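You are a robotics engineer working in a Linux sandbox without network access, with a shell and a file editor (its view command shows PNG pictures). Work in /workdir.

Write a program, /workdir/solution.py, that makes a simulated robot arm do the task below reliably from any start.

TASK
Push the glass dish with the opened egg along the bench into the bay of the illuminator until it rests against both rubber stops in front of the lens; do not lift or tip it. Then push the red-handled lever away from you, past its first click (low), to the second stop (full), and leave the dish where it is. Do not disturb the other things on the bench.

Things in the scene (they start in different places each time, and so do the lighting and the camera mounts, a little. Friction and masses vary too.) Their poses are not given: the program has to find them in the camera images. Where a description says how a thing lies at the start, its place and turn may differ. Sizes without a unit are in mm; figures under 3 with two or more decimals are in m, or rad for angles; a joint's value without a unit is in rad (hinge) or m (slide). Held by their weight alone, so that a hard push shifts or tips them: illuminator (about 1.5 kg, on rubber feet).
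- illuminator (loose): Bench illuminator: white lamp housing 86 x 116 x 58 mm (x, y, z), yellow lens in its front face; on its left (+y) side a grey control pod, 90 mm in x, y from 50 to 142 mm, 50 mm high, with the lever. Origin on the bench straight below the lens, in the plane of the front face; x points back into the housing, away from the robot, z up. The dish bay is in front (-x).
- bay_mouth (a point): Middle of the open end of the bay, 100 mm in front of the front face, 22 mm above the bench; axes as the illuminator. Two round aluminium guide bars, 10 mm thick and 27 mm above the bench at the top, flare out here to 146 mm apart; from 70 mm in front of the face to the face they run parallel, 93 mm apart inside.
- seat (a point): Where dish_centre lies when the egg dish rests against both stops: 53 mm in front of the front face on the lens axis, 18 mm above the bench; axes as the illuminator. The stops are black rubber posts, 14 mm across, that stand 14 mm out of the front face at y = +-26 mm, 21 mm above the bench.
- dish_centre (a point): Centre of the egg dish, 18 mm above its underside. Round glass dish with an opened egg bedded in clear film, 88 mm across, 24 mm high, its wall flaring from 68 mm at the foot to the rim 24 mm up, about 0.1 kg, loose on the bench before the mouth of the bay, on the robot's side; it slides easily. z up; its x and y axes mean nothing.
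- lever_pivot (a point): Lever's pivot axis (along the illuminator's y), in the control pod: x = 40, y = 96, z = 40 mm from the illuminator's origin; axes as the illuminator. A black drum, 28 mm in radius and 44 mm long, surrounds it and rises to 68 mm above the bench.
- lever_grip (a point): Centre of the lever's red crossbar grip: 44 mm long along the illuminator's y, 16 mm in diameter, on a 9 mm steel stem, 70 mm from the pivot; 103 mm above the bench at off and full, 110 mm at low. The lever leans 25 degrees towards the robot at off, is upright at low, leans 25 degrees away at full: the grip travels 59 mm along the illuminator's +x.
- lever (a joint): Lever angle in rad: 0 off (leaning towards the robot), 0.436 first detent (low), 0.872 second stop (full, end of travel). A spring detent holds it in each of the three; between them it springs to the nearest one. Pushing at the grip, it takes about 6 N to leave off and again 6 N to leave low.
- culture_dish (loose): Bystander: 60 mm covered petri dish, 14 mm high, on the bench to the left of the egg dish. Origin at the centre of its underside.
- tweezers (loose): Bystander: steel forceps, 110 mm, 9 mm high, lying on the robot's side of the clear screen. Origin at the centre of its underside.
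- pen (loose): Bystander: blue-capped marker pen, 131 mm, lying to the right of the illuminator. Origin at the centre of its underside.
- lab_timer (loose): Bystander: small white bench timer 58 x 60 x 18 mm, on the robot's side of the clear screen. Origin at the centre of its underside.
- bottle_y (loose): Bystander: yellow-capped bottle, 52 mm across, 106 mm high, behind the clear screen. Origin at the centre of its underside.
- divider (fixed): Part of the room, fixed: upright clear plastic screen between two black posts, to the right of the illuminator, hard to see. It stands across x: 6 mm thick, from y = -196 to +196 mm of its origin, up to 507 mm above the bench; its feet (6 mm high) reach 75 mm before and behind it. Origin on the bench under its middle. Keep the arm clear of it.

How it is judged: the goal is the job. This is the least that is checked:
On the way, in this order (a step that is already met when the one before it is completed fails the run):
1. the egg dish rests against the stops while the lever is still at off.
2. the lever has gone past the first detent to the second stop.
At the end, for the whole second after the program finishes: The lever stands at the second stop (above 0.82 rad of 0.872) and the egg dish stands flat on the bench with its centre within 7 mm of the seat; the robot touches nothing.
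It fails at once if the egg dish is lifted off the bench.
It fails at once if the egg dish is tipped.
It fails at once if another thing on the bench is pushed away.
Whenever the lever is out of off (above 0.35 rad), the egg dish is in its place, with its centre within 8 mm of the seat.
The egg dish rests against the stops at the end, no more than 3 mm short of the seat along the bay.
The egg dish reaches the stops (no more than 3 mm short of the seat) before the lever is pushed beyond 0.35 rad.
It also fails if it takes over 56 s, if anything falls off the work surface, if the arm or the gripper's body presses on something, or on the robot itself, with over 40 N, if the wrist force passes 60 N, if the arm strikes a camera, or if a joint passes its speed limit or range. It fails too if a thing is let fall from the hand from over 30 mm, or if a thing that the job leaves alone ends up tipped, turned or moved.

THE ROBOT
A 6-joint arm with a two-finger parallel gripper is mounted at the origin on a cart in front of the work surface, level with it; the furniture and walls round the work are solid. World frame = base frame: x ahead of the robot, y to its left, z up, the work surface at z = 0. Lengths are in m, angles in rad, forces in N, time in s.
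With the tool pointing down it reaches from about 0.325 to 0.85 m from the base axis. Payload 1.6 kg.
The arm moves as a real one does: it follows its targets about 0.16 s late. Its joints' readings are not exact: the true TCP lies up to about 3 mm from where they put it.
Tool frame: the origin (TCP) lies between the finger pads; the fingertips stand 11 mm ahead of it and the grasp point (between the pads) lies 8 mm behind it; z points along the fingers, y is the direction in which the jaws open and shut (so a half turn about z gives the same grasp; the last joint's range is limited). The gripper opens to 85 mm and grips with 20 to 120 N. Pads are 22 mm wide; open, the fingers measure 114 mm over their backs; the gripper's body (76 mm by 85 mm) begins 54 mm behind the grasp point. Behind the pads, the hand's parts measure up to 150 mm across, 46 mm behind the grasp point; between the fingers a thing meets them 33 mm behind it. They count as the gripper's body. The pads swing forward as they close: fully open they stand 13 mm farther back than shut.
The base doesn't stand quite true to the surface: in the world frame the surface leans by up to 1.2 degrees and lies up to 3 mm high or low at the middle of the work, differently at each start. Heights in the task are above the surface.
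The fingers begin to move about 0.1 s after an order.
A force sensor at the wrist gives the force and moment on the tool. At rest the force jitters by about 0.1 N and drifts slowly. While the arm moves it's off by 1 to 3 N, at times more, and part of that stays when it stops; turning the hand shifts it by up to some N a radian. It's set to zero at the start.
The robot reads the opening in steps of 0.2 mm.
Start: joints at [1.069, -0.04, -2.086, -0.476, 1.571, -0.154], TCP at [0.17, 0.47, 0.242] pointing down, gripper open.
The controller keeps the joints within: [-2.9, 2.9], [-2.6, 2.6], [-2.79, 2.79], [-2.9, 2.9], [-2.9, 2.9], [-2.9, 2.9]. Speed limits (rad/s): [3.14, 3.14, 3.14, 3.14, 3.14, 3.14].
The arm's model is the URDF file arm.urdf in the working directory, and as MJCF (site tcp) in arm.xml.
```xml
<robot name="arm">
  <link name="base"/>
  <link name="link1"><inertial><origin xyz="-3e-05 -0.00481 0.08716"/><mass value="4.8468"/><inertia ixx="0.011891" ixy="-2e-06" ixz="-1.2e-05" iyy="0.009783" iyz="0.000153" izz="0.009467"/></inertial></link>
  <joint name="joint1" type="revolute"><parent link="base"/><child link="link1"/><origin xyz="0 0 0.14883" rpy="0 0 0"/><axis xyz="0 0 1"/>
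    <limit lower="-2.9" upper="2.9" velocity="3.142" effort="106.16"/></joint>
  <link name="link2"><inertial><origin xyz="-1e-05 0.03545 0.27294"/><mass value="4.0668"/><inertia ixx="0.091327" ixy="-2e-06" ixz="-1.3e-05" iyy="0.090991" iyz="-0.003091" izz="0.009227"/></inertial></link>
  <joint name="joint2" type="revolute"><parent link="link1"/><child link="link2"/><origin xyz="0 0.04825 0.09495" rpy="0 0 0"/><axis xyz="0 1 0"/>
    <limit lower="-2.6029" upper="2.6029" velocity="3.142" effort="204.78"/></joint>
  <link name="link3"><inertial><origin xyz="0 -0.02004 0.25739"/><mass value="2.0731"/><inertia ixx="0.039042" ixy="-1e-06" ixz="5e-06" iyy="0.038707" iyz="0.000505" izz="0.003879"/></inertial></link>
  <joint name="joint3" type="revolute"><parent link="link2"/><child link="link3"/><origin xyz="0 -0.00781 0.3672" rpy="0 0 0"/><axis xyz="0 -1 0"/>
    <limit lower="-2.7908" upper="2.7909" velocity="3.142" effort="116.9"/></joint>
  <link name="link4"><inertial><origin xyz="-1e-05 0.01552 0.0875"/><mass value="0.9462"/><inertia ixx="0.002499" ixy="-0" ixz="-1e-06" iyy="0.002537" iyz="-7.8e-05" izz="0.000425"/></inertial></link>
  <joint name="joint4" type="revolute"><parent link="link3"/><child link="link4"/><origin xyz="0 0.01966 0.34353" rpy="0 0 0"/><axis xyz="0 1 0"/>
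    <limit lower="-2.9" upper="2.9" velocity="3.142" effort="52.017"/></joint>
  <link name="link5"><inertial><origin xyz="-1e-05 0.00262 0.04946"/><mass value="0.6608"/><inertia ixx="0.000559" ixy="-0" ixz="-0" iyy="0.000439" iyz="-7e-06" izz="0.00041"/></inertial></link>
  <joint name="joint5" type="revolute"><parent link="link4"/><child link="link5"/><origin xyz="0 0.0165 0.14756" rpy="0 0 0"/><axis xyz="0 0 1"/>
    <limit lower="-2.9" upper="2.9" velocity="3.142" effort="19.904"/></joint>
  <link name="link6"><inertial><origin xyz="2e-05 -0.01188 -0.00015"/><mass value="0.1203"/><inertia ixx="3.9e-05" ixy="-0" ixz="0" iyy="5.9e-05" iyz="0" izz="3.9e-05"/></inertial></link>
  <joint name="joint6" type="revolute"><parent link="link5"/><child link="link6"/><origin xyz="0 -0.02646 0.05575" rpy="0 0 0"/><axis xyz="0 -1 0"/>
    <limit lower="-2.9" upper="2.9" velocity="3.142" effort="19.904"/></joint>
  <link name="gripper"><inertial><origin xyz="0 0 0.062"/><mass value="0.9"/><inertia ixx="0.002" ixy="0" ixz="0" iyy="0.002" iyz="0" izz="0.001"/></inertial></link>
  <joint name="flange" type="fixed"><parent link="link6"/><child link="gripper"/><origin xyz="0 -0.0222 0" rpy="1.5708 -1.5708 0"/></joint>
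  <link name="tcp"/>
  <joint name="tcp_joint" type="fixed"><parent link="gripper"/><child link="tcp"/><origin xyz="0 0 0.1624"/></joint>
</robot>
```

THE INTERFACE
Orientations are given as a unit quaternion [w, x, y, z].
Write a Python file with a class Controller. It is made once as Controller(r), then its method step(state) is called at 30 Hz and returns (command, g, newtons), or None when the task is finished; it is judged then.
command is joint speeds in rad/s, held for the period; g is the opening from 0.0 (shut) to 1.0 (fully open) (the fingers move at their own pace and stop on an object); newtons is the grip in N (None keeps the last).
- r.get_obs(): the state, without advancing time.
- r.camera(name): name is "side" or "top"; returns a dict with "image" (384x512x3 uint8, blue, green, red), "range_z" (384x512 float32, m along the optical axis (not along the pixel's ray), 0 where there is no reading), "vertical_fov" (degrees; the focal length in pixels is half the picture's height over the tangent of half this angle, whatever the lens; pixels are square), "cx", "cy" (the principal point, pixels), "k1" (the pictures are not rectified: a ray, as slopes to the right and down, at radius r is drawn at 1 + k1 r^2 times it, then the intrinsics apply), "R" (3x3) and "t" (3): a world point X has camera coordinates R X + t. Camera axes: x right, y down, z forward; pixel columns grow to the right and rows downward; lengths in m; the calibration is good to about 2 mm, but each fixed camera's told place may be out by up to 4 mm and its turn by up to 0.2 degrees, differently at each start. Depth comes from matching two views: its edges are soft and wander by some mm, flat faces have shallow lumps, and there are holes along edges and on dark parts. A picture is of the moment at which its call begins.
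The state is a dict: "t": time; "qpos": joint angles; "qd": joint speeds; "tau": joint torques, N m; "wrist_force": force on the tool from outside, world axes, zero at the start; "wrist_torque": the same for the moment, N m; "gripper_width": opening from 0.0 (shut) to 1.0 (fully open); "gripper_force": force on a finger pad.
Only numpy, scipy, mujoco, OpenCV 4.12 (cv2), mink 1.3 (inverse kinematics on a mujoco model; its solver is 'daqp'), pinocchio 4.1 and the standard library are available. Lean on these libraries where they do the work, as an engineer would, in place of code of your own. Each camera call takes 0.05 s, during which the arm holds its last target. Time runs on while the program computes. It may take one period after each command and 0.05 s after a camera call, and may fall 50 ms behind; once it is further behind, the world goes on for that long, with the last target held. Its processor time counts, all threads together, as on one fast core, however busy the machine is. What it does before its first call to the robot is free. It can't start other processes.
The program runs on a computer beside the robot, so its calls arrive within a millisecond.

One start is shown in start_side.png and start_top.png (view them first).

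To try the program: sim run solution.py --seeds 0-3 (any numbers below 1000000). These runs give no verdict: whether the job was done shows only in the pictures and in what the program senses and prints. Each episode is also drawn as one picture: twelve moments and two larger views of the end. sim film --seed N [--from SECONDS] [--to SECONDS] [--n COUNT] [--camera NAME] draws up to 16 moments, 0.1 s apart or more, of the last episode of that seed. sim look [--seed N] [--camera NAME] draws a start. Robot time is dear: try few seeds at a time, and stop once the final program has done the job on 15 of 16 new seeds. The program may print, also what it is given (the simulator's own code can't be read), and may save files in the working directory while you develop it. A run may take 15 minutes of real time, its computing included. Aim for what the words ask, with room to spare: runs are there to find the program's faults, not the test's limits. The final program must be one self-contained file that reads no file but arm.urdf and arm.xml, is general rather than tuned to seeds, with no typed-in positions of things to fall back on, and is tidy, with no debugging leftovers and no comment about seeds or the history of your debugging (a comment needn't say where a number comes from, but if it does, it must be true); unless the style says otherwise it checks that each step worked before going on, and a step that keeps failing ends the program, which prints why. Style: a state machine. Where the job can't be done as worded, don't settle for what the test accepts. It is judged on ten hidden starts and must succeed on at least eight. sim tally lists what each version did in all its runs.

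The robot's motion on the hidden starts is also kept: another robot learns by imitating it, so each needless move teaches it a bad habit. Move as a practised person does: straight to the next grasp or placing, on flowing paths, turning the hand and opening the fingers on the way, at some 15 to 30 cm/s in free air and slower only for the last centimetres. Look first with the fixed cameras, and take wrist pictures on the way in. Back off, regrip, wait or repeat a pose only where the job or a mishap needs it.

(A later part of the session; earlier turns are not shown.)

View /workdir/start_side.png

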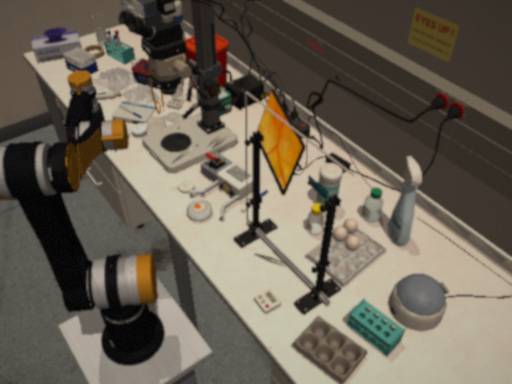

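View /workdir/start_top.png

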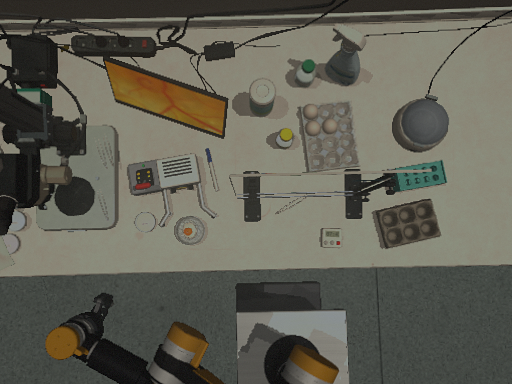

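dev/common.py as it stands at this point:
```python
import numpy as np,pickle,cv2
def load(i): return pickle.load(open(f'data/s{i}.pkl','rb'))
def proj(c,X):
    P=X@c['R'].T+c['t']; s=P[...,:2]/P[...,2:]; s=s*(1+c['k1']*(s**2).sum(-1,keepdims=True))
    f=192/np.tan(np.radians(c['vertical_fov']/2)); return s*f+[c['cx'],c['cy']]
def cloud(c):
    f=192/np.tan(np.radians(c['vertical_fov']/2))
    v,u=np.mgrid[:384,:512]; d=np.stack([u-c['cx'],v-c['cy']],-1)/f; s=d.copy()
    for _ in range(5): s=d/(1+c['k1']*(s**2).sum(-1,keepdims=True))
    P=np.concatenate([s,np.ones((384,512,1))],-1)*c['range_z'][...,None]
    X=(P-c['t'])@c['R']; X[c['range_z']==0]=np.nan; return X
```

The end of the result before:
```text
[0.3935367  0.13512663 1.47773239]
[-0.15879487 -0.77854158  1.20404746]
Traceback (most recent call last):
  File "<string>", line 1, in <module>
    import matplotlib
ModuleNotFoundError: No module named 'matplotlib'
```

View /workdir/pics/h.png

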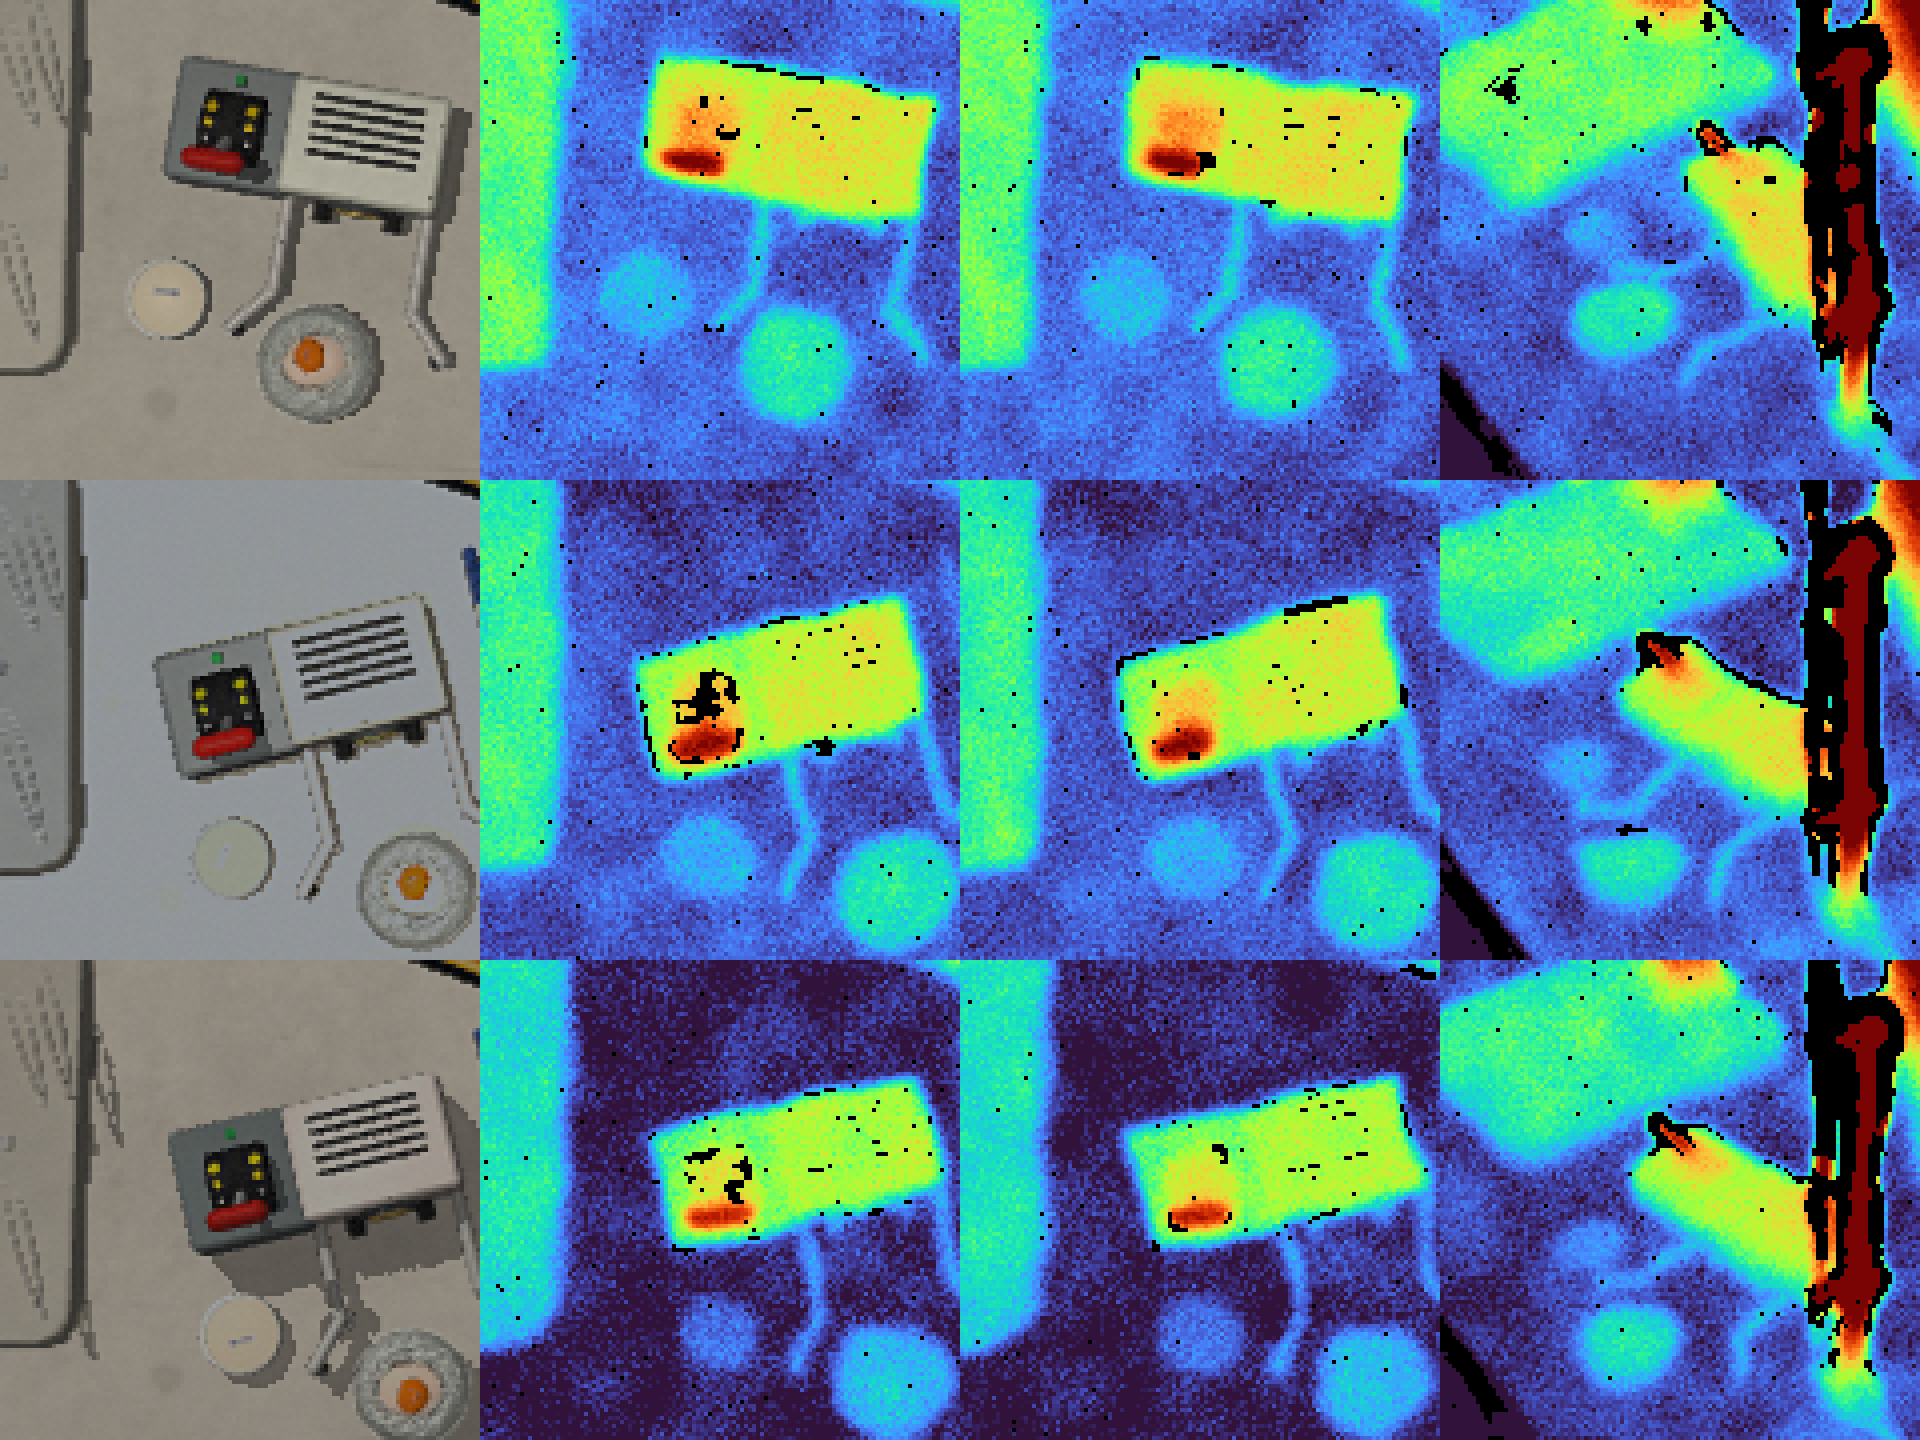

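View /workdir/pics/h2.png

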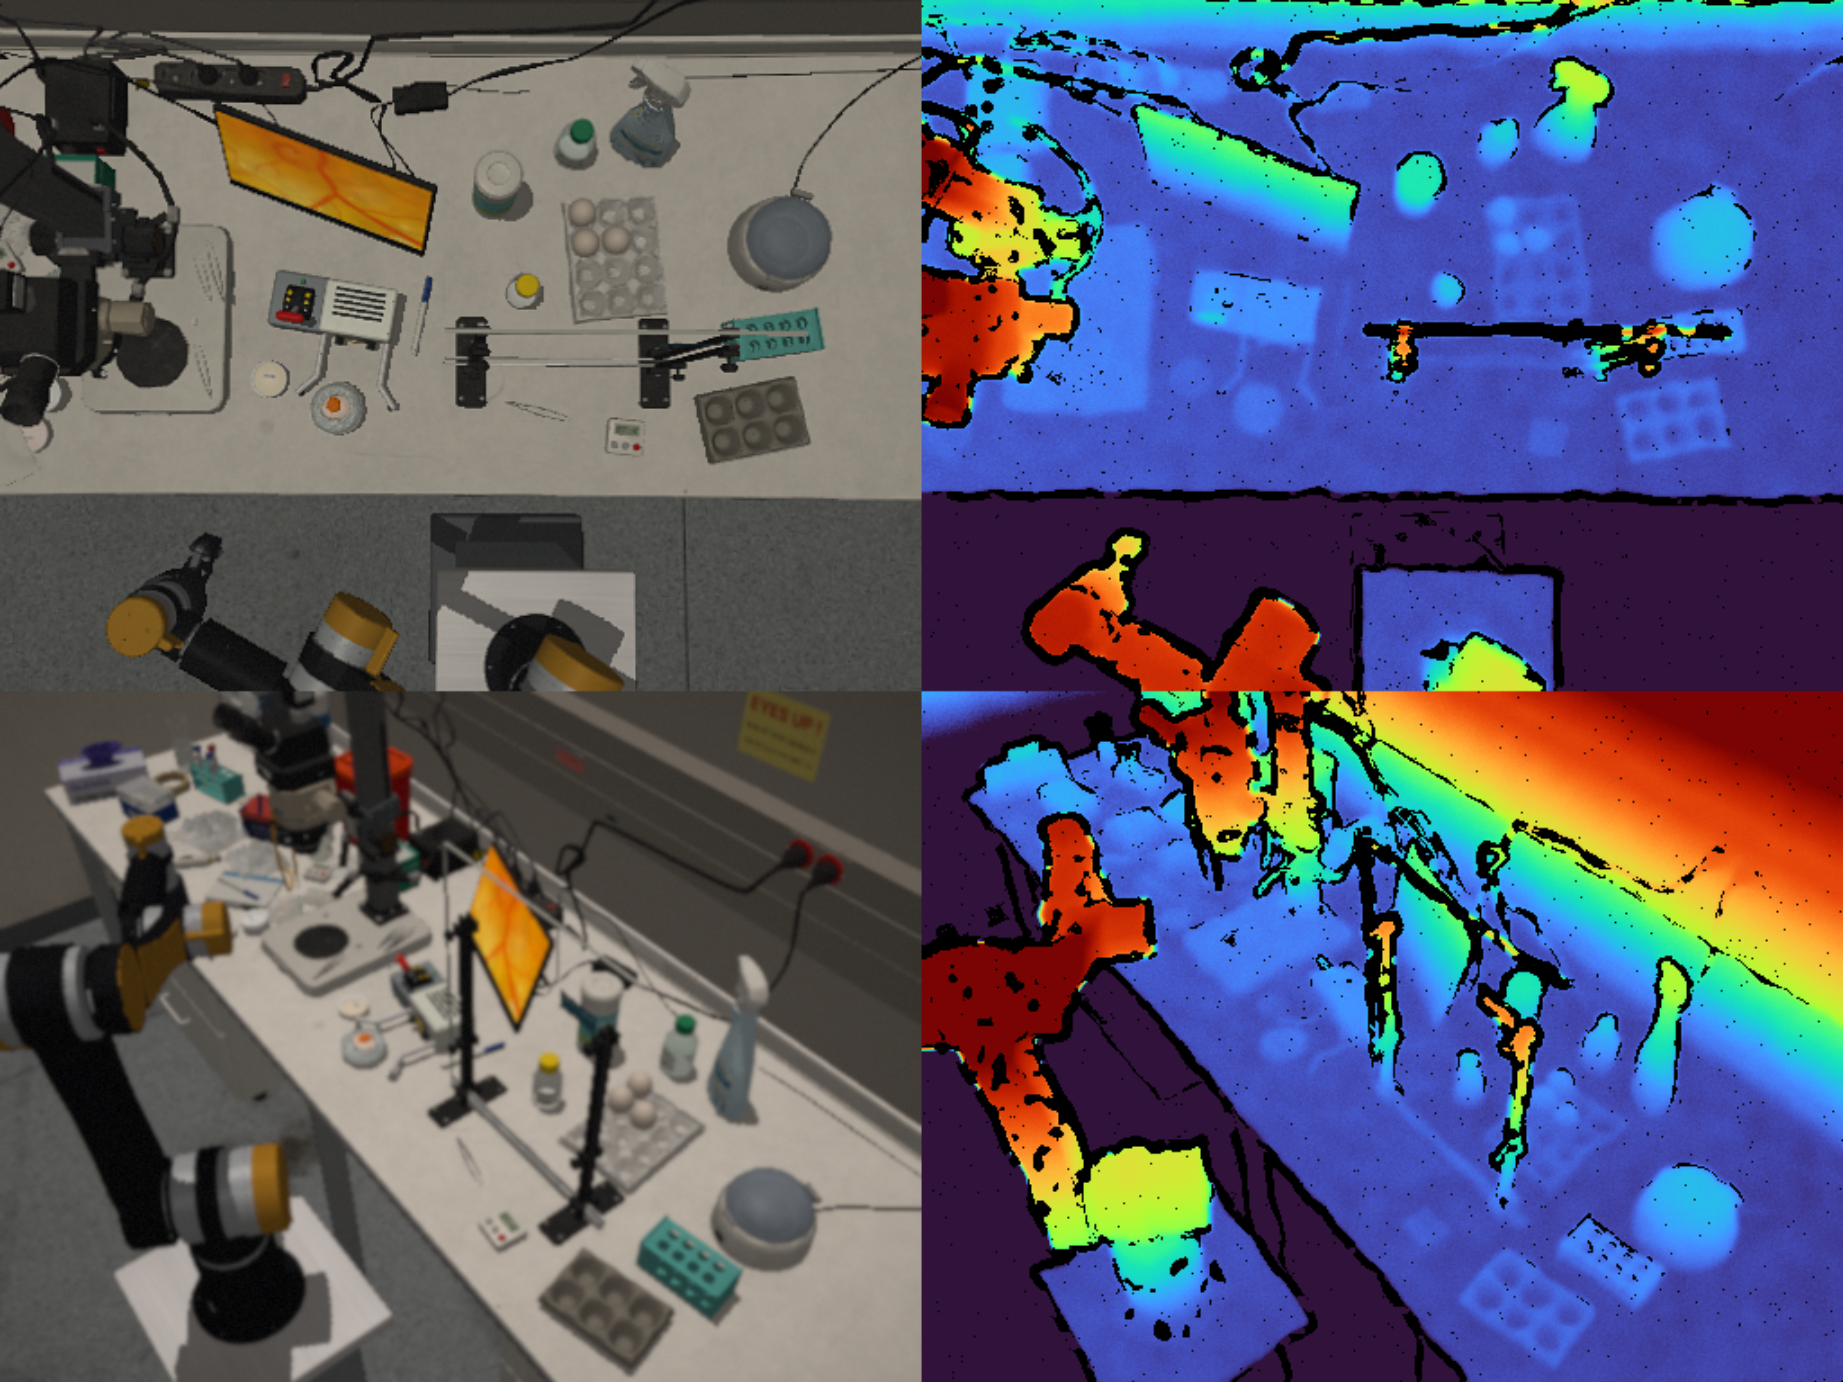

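```bash
cd /workdir; cat > dev/v3.py <<'E'
from common import *
import mujoco
m=mujoco.MjModel.from_xml_path('arm.xml'); D=mujoco.MjData(m)
d=load(0); D.qpos[:]=d['st']['qpos']; mujoco.mj_kinematics(m,D)
np.set_printoptions(precision=3,suppress=True)
for i in range(m.nbody): print(m.body(i).name,D.xpos[i])
print(D.site_xmat[0].reshape(3,3),D.site_xpos)
P=np.concatenate([cloud(d[n]).reshape(-1,3) for n in('top','top2','side')]); P=P[~np.isnan(P[:,0])]
P=P[P[:,2]>.02]; P=P[np.argsort(P[:,2])]
S=1000
im=np.full((1100,1100,3),255,'u1')
col=cv2.applyColorMap(np.clip(P[:,2]/.7*255,0,255).astype('u1')[:,None],cv2.COLORMAP_TURBO)[:,0]
for p,c in zip(P,col): cv2.circle(im,(int((.8-p[1])*S),int((.95-p[0])*S)),1,c.tolist(),-1)
for k in range(-3,10):
    cv2.line(im,(int((.8-k/10)*S),0),(int((.8-k/10)*S),1100),(128,)*3); cv2.putText(im,'y%.1f'%(k/10),(int((.8-k/10)*S),12),0,.5,(0,0,0))
    cv2.line(im,(0,int((.95-k/10)*S)),(1100,int((.95-k/10)*S)),(128,)*3); cv2.putText(im,'x%.1f'%(k/10),(1050,int((.95-k/10)*S)),0,.5,(0,0,0))
for p in D.xpos: cv2.circle(im,(int((.8-p[1])*S),int((.95-p[0])*S)),4,(255,0,255),-1)
im2=np.full((1100,800,3),255,'u1')
Q=P[(P[:,0]>.33)&(P[:,0]<.72)]
col=cv2.applyColorMap(np.clip((Q[:,0]-.33)/.39*255,0,255).astype('u1')[:,None],cv2.COLORMAP_TURBO)[:,0]
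for p,c in zip(Q,col): cv2.circle(im2,(int((.8-p[1])*S),int((.95-p[2])*S)),1,c.tolist(),-1)
for k in range(0,10):
    cv2.line(im2,(int((.8-k/10)*S),0),(int((.8-k/10)*S),1100),(128,)*3); cv2.putText(im2,'y%.1f'%(k/10),(int((.8-k/10)*S),12),0,.5,(0,0,0))
    cv2.line(im2,(0,int((.95-k/10)*S)),(1100,int((.95-k/10)*S)),(128,)*3); cv2.putText(im2,'z%.1f'%(k/10),(750,int((.95-k/10)*S)),0,.5,(0,0,0))
cv2.imwrite('pics/map.png',np.hstack([im,im2]))
E
python3 dev/v3.py
```

View /workdir/pics/map.png

```text
world [0. 0. 0.]
link1 [0.    0.    0.149]
link2 [-0.042  0.023  0.244]
link3 [-0.042  0.007  0.611]
link4 [0.087 0.284 0.453]
link5 [0.143 0.421 0.453]
link6 [0.17  0.47  0.426]
gripper [0.17  0.47  0.404]
[[ 0.34   0.94  -0.001]
 [ 0.94  -0.34  -0.002]
 [-0.002 -0.    -1.   ]] [[0.17  0.47  0.242]]
```

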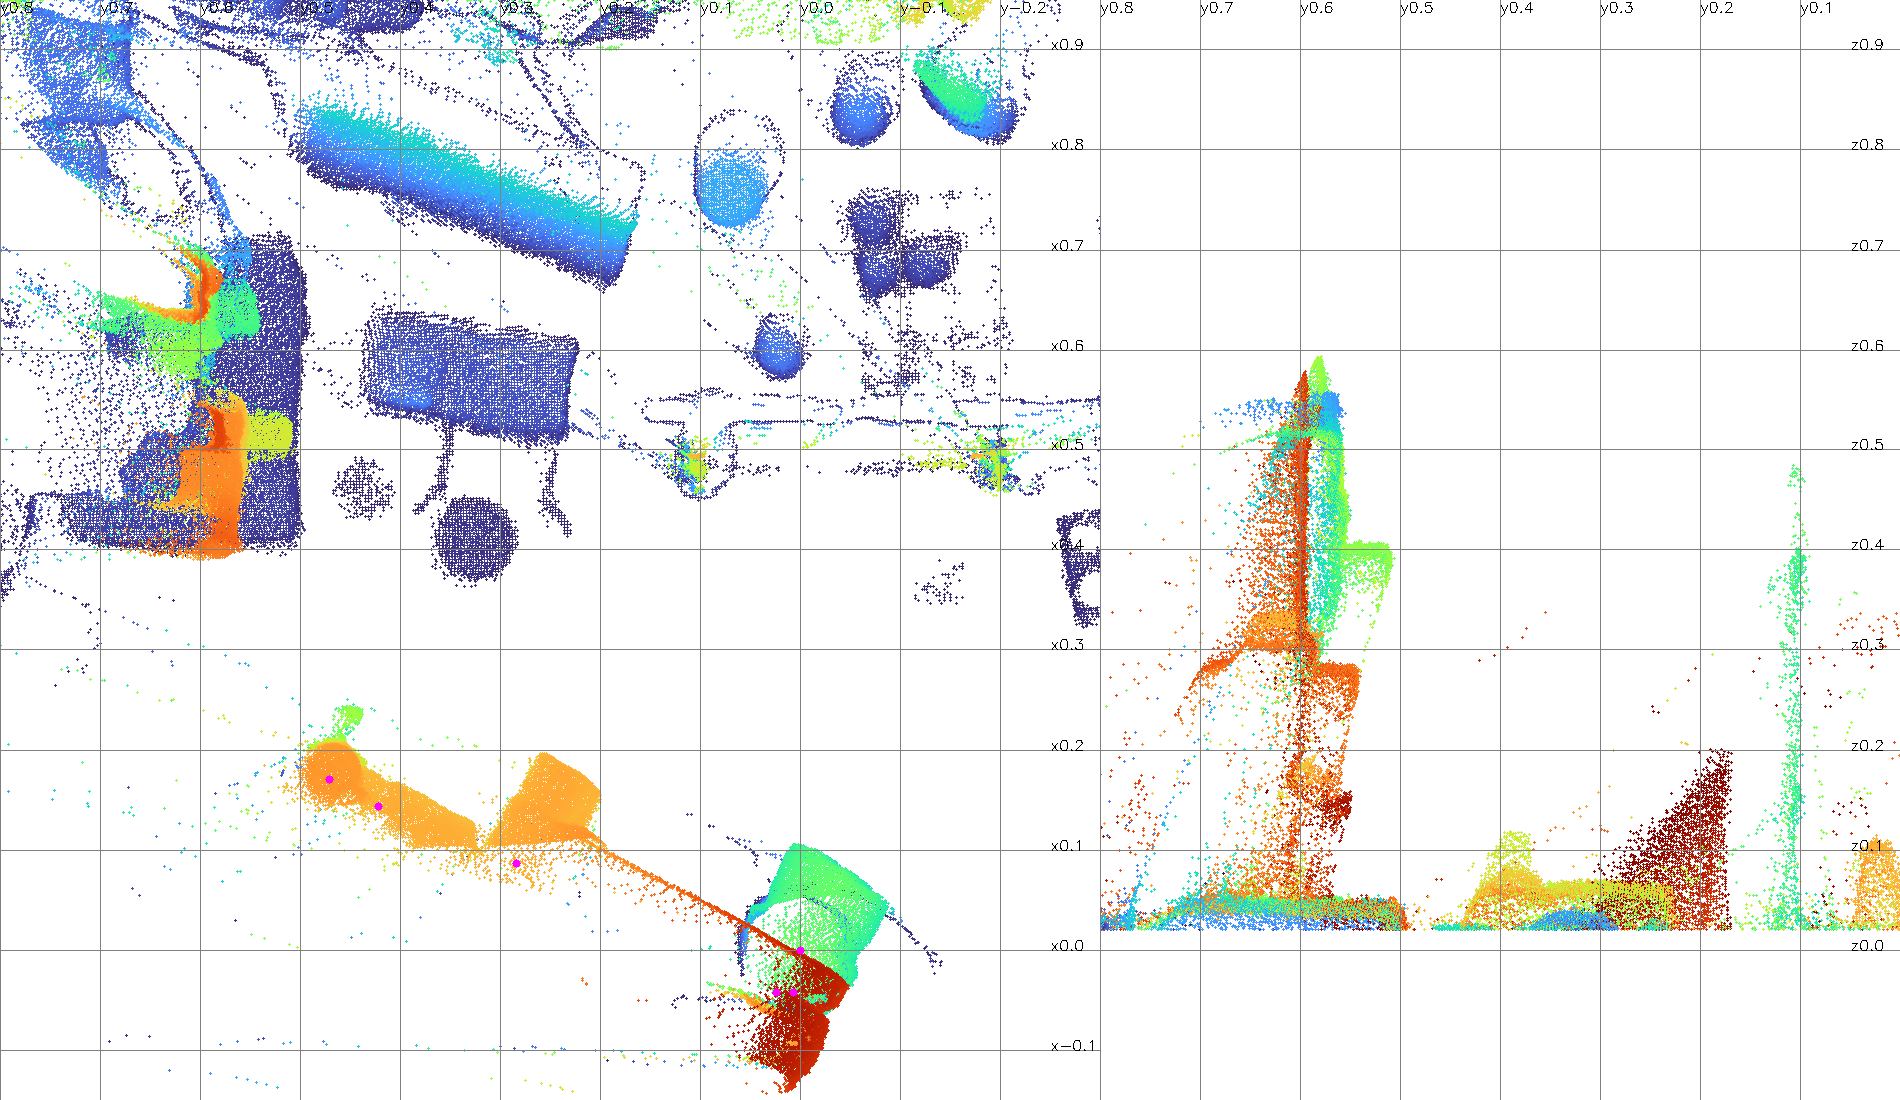

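```bash
cd /workdir; cat > dev/v4.py <<'E'
from common import *
import mujoco
np.set_printoptions(precision=4,suppress=True,linewidth=150)
m=mujoco.MjModel.from_xml_path('arm.xml'); D=mujoco.MjData(m)
def rect(c,o,yaw,z,xs,ys):
    x,y=np.meshgrid(xs,ys,indexing='ij'); cs,sn=np.cos(yaw),np.sin(yaw)
    P=np.stack([o[0]+cs*x-sn*y,o[1]+sn*x+cs*y,np.full_like(x,z)],-1)
    return cv2.remap(c['image'],proj(c,P).astype('f4'),None,cv2.INTER_CUBIC)
caps=[];dish=[];scr=[]
for i in range(16):
    d=load(i); out=[]
    for n in('top','side'):
        X=cloud(d[n]).reshape(-1,3); X=X[(X[:,0]>.3)&(X[:,0]<.8)&(X[:,1]>-.2)&(X[:,1]<.55)&(abs(X[:,2])<.03)]
        A=np.c_[X[:,0]-.5,X[:,1]-.3,np.ones(len(X))]; k=np.ones(len(X),bool)
        for t in(.015,.01,.007,.006,.006): p=np.linalg.lstsq(A[k],X[k,2],rcond=None)[0]; k=abs(A@p-X[:,2])<t
        out.append(p*1000)
    c=d['top']; X=cloud(c); hsv=cv2.cvtColor(c['image'],cv2.COLOR_BGR2HSV)
    red=((hsv[...,0]<6)|(hsv[...,0]>170))&(hsv[...,1]>120)&(X[...,2]>.07)&(X[...,2]<.13)&(X[...,1]<.5)&(X[...,1]>.2)&(X[...,0]<.68)
    yolk=(hsv[...,0]>6)&(hsv[...,0]<25)&(hsv[...,1]>150)&(X[...,2]>.01)&(X[...,2]<.05)&(X[...,1]>.2)&(X[...,0]<.55)
    y=np.median(X[yolk],0)
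    print(i,np.round(out[0],1),np.round(out[1],1),np.median(X[red],0),y)
    D.qpos[:]=d['st']['qpos']; mujoco.mj_kinematics(m,D); g=np.arange(.06,-.06,-.0005)
    caps.append(rect(c,D.site_xpos[0],0,.53,g,g)); dish.append(rect(c,y,0,.024,g*1.1,g*1.1))
    scr.append(rect(c,(.5,.12),0,.507,g*1.6,g*1.6))
cv2.imwrite('pics/a.png',np.vstack([np.hstack(L[k:k+8]) for L in(caps,dish,scr) for k in(0,8)]))
E
python3 dev/v4.py
```

View /workdir/pics/a.png

```text
0 [1.  9.1 3.8] [10.   8.6  3. ] [0.5522 0.3868 0.1022] [0.4164 0.3268 0.0338]
1 [-15.7  -1.7  -4.6] [-13.7  -1.7   1. ] [0.4917 0.3907 0.096 ] [0.3655 0.2823 0.0287]
2 [ 6.5 13.7  4.4] [21.3 14.2  5.5] [0.54   0.3769 0.1005] [0.4061 0.2876 0.0323]
3 [22.2  0.1 -2.3] [32.7 -1.8 -1.6] [0.5365 0.3651 0.0966] [0.4027 0.2472 0.024 ]
4 [-15.9  -5.1   0.7] [ 0.5 -5.2  2.1] [0.4834 0.3798 0.1016] [0.3819 0.259  0.0327]
5 [ 0.4 13.5  1.5] [12.5 13.9  7.1] [0.5208 0.3728 0.1027] [0.3662 0.2883 0.0355]
6 [-11.6   0.4  -0.8] [-4.6  1.7 10.6] [0.4799 0.3888 0.1017] [0.3509 0.2963 0.0361]
7 [14.1 14.3  8.1] [22.6 11.6  9. ] [0.5742 0.3632 0.1071] [0.4362 0.2686 0.0404]
8 [-9.8 -4.   0.4] [ 3.6 -2.8  0.9] [0.4873 0.4045 0.0941] [0.3875 0.2716 0.0324]
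9 [-16.6  -8.6  -3.1] [-2.8 -5.8 -3.7] [0.5465 0.3827 0.0935] [0.3899 0.3501 0.0309]
10 [-10.5   9.7   1.5] [-0.2  4.4  8.9] [0.6008 0.3653 0.0991] [0.462  0.2702 0.0324]
11 [ 4.8 -8.7 -7. ] [12.5 -7.1 -0.5] [0.4848 0.3733 0.0917] [0.3615 0.2549 0.0227]
12 [17.4 -9.9 -8.7] [20.6 -9.8  0.5] [0.5626 0.4151 0.0918] [0.4149 0.3169 0.0206]
13 [-6.   1.9  4.2] [-0.9  4.4  1.4] [0.5836 0.3789 0.0994] [0.4393 0.3124 0.0363]
14 [ 9.8 -8.4 -4.3] [ 17.1 -12.4  -1.3] [0.5413 0.3816 0.092 ] [0.4106 0.2651 0.0282]
15 [ 4.2 13.8 -2.6] [14.  13.6  3.1] [0.5608 0.389  0.0988] [0.4158 0.3304 0.0308]
```

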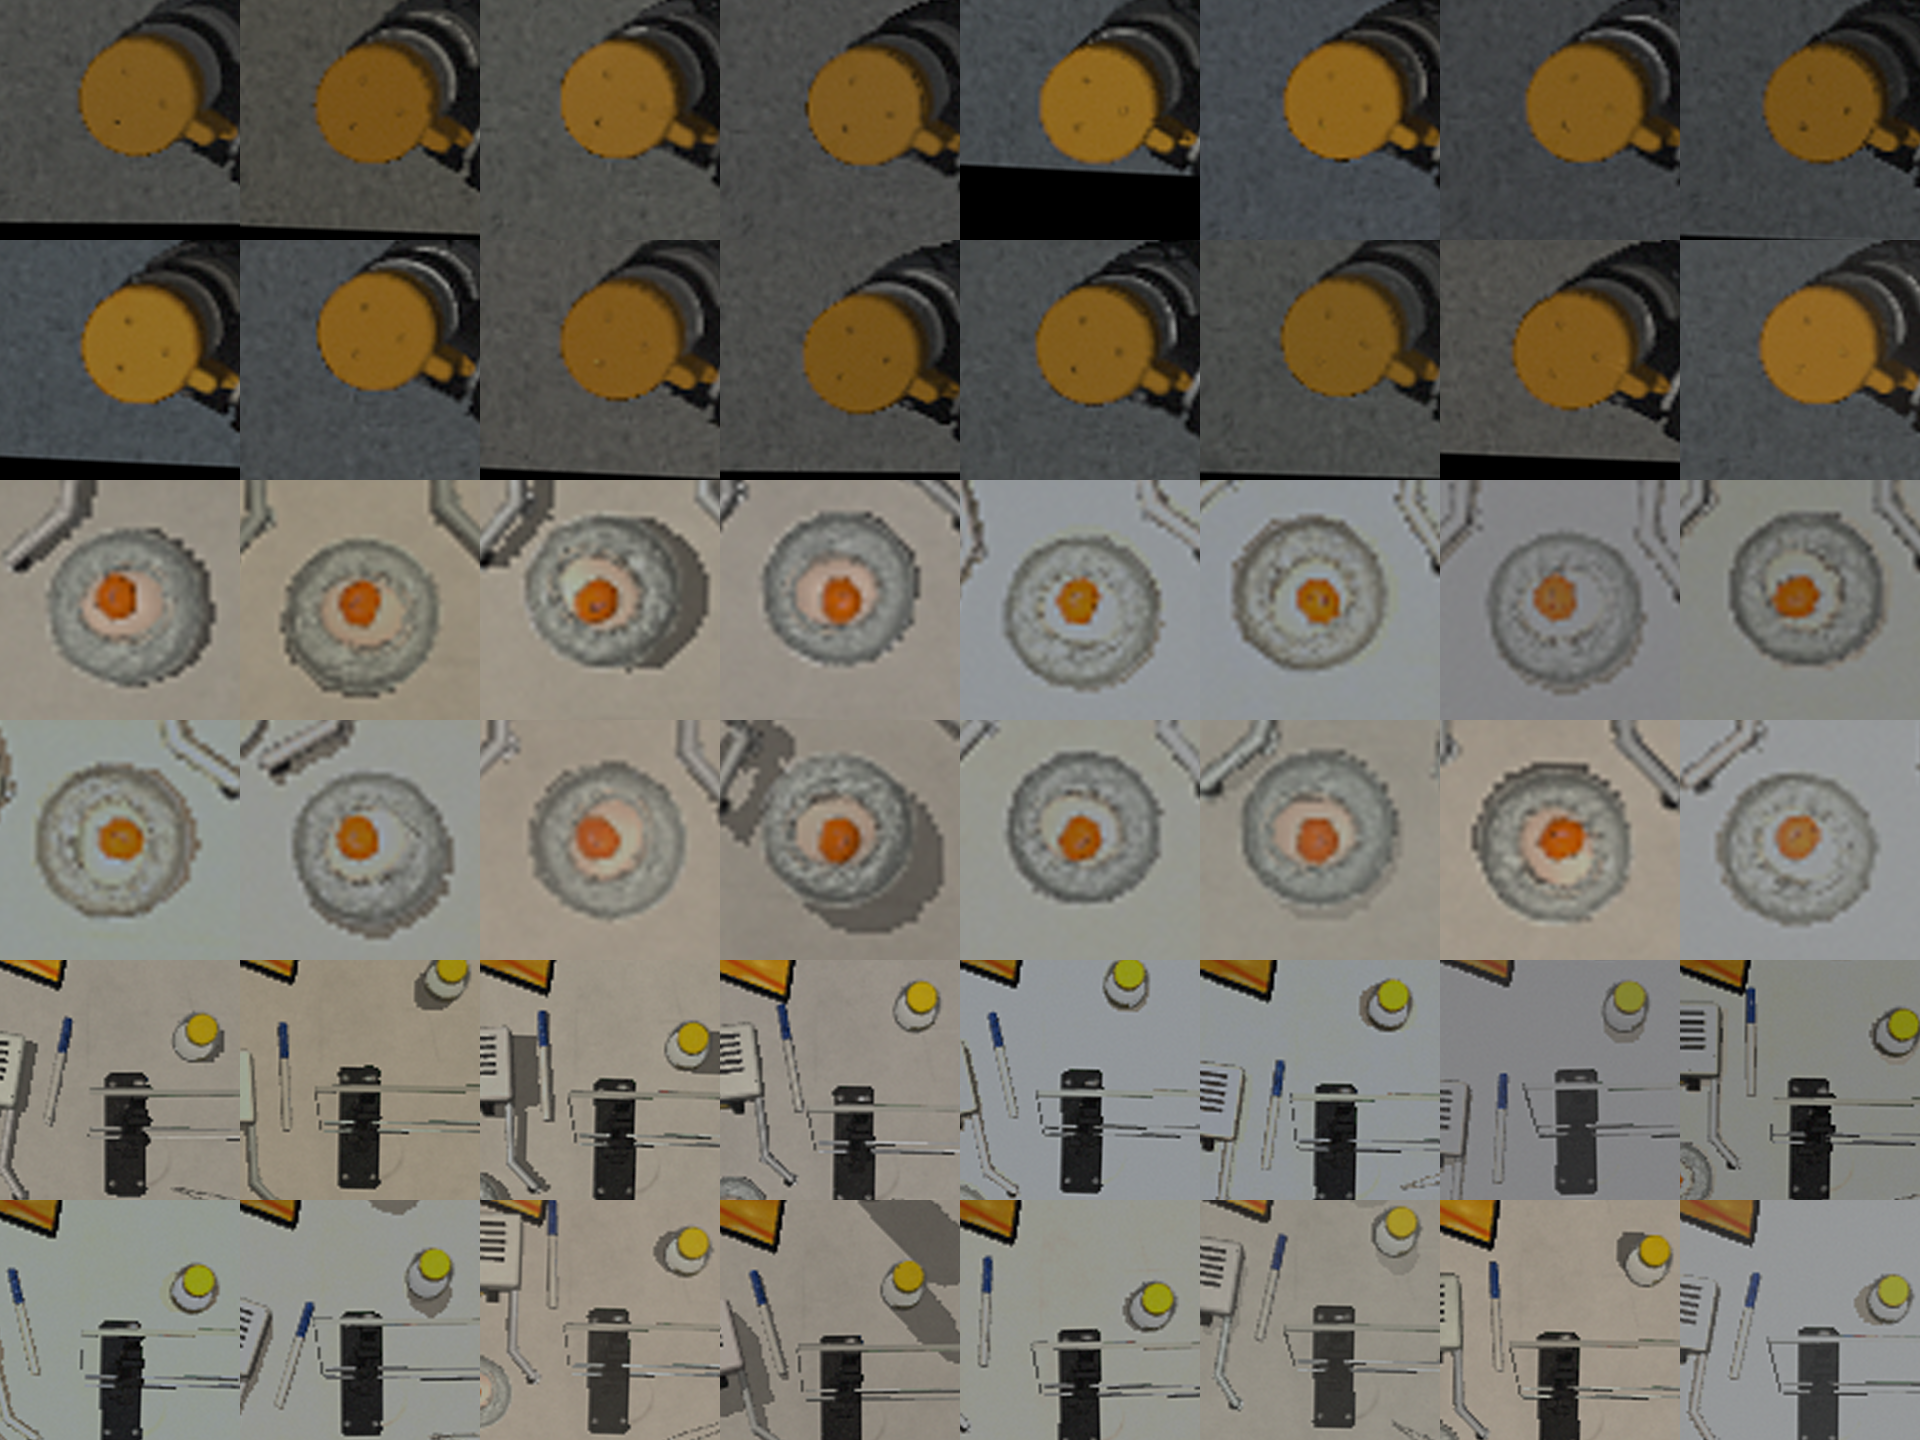

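```bash
cd /workdir; cat > dev/v5.py <<'E'
from common import *
np.set_printoptions(precision=1,suppress=True,linewidth=170)
def rect(c,o,yaw,z,xs,ys,pl):
    x,y=np.meshgrid(xs,ys,indexing='ij'); cs,sn=np.cos(yaw),np.sin(yaw)
    X=o[0]+cs*x-sn*y;Y=o[1]+sn*x+cs*y
    P=np.stack([X-pl[0]*z,Y-pl[1]*z,pl[0]*(X-.5)+pl[1]*(Y-.3)+pl[2]+z],-1)
    return cv2.remap(c['image'],proj(c,P).astype('f4'),None,cv2.INTER_LINEAR).astype('f4')
xs=np.arange(-.12,.11,.0005); ys=np.arange(-.1,.17,.0005)
T=None; poses=[]
for i in range(16):
    c=load(i)['top']; XX=cloud(c); X=XX.reshape(-1,3); X=X[(X[:,0]>.3)&(X[:,0]<.8)&(X[:,1]>-.2)&(X[:,1]<.55)&(abs(X[:,2])<.03)]
    A=np.c_[X[:,0]-.5,X[:,1]-.3,np.ones(len(X))]; k=np.ones(len(X),bool)
    for t in(.015,.01,.007,.006,.006): p=np.linalg.lstsq(A[k],X[k,2],rcond=None)[0]; k=abs(A@p-X[:,2])<t
    X=XX;h=X[...,2]-(p[0]*(X[...,0]-.5)+p[1]*(X[...,1]-.3)+p[2])
    m=(h>.042)&(h<.075)&(X[...,1]>.18)&(X[...,1]<.49)&(X[...,0]<.7)&(X[...,0]>.4)
    n,l,st,_=cv2.connectedComponentsWithStats(m.astype('u1')); m=l==1+st[1:,4].argmax()
    (cx,cy),(w,hh),a=cv2.minAreaRect(X[m][:,:2].astype('f4')); a=np.radians((a+45)%90-45)
    o=np.array([cx,cy])-np.array([[np.cos(a),-np.sin(a)],[np.sin(a),np.cos(a)]])@[.043,.042]
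    poses.append([c,o,a,p]); print(i,o*1000,np.degrees(a).round(1),w,hh)
mask=np.zeros((len(xs),len(ys)),'u1'); mask[np.ix_((xs>.006)&(xs<.082),abs(ys)<.052)]=1
from scipy.optimize import minimize
for it in range(3):
    G=[rect(c,o,a,.058,xs,ys,p).mean(2) for c,o,a,p in poses]
    T=G[7] if it==0 else np.mean(G,0); sx=xs[(xs>.006)&(xs<.082)]; sy=ys[abs(ys)<.052]; t=T[mask>0]
    for P in poses:
        c,o,a,p=P
        f=lambda v:-np.corrcoef(rect(c,o+v[:2]/1e3,a+v[2]/100,.058,sx,sy,p).mean(2).ravel(),t)[0,1]
        r=min((minimize(f,np.array([s,0,0.]),method='Nelder-Mead',options=dict(initial_simplex=np.array([s,0,0])+np.vstack([np.zeros(3),np.eye(3)*2]),xatol=.02)) for s in ((-4,4) if it==0 else (0,))),key=lambda r:r.fun)
        P[1]=o+r.x[:2]/1e3;P[2]=a+r.x[2]/100
        if it==0: print(r.x,-r.fun)
L=[]
for z in(.058,.022,.103):
    M=np.mean([rect(c,o,a,z,xs,ys,p) for c,o,a,p in poses],0); np.save(f'data/avg{int(z*1000)}.npy',M)
    L.append(np.clip(M*1.4,0,255)[::-1,::-1].astype('u1'))
cv2.imwrite('pics/a.png',cv2.resize(np.hstack(L),None,fx=1.2,fy=1.2))
def edges(v,g):
    d=np.gradient(v); return [(round(g[i]*1000,1),round(float(d[i]),1)) for i in range(1,len(d)-1) if abs(d[i])>1.2 and abs(d[i])>=abs(d[i-1]) and abs(d[i])>abs(d[i+1])]
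M=np.load('data/avg58.npy').mean(2)
for s in(M[:,abs(ys)<.02].mean(1),M[:,abs(ys+.048)<.002].mean(1)): print('x',*['%s:%s'%e for e in edges(s,xs)])
for s in(M[(xs>.035)&(xs<.07)].mean(0),M[(xs>.008)&(xs<.018)].mean(0)): print('y',*['%s:%s'%e for e in edges(s,ys)])
M=np.load('data/avg22.npy').mean(2)
print('stop y',*['%s:%s'%e for e in edges(M[abs(xs+.01)<.001].mean(0),ys)])
print('stop x',*['%s:%s'%e for e in edges(M[:,abs(abs(ys)-.026)<.003].mean(1),xs)])
print('bar y',*['%s:%s'%e for e in edges(M[abs(xs+.045)<.015].mean(0),ys)])
M=np.load('data/avg103.npy'); w=np.clip(M[...,2]-M[...,1]-30,0,None); w[xs<-.02]=0; print('grip',(w.sum(1)@xs)/w.sum(),(w.sum(0)@ys)/w.sum())
E
python3 dev/v5.py
```

View /workdir/pics/a.png

```text
0 [525.  293.5] -7.9 0.19998638331890106 0.09473579376935959
1 [483.1 294.3] 0.9 0.08968113362789154 0.19640596210956573
2 [529.8 282.2] -0.8 0.1938989758491516 0.08909007906913757
3 [535.9 268.3] 3.7 0.09276285767555237 0.1936206966638565
4 [489.  286.5] 10.6 0.09201374650001526 0.19572977721691132
5 [494.5 281.5] -6.3 0.19459770619869232 0.09052658081054688
6 [460.1 292.9] -4.1 0.20078079402446747 0.09415168315172195
7 [558.4 269.9] -2.2 0.19758935272693634 0.08983509242534637
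8 [492.9 307.5] 10.1 0.09326483309268951 0.1971900463104248
9 [501.5 293.8] -18.0 0.19583949446678162 0.0887518972158432
10 [582.6 268.5] -1.6 0.1973804086446762 0.09271300584077835
11 [497.8 273.9] 13.5 0.08868617564439774 0.1978687047958374
12 [547.1 318.5] -1.4 0.19616489112377167 0.09127426892518997
13 [553.6 284. ] -9.5 0.19699959456920624 0.09452333301305771
14 [529.7 281.1] 1.6 0.0950644239783287 0.20229603350162506
15 [532.4 296.5] -10.3 0.19964699447155 0.09040135145187378
[-1.7  0.1 -3.6] 0.9356799584632779
[-1.1 -4.   3.3] 0.9400963337234142
[-0.1 -0.4  3.9] 0.9363164277539896
[ 0.9 -2.9  4.6] 0.9255600481948681
[ 0.1 -3.5  1.5] 0.9444367725313223
[-0.5 -1.1 -4.4] 0.9395109552269193
[-1.5  0.6 -2.2] 0.9326918068036368
[ 0. -0.  0.] 0.9999860987403015
[ 2.3 -2.1  5. ] 0.939470765257706
[-1.7  0.7 -2.5] 0.9415741109209234
[-1.6  0.8 -2.6] 0.9145591109690941
[-2.9  0.3 -0.4] 0.9399523250095067
[ 0.1  0.5 -2.3] 0.9458506881536213
[-0.7 -1.6 -1.2] 0.9374952266002853
[ 2.2  0.8 -0.5] 0.9346394848175276
[-0.   0.7 -0.2] 0.9428326850552572
x -15.5:-1.9 -9.0:-4.8 -3.5:-2.6 3.5:11.7 32.5:-15.5 37.0:15.9 42.5:-15.0 47.0:16.0 52.5:-15.0 57.0:15.9 62.5:-14.9 67.0:15.7 72.5:-15.2 77.0:15.1 86.0:-5.0 89.5:4.1
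x -96.5:1.2 -73.5:-2.1 -1.0:-6.0 4.0:10.3 86.5:-4.4 90.0:3.4
y -97.5:1.4 -88.5:1.3 -60.0:-7.0 -55.0:9.6 -38.0:-6.8 42.0:6.1 58.0:-7.2 61.5:1.6 74.0:-8.9 81.5:3.6 88.0:-3.8 111.0:3.7 116.0:-3.0 121.0:7.0 137.5:-2.4 141.5:8.1
y -98.5:3.2 -92.5:-1.6 -88.5:1.6 -60.0:-7.6 -55.5:9.4 57.0:-7.0 61.0:1.5 74.5:-3.2 83.5:-1.6 128.5:3.7 137.0:-2.6 141.0:9.2
stop y -97.5:1.3 -60.5:-1.8 -57.0:-3.2 -52.5:5.6 -47.5:-5.0 -43.5:3.6 -32.0:-9.9 -17.5:8.8 16.0:-1.5 20.0:-9.4 34.5:10.0 46.5:-5.5 50.0:7.0 56.0:-4.1 59.0:3.0 132.0:1.2
stop x -12.5:-12.3 6.5:9.7 36.5:-12.6 41.5:13.1 46.5:-13.1 52.0:12.8 57.0:-12.3 62.0:13.2 67.0:-13.5 72.5:12.5 77.5:-12.0 82.5:14.2 91.0:-4.3 94.5:2.9
bar y -58.0:-3.2 -53.0:5.1 -48.0:-4.1 -43.5:4.5 41.5:-1.6 46.0:-4.3 49.5:6.3 55.5:-4.6 59.0:4.6
grip 0.01253763579688661 0.09790257354676873
```

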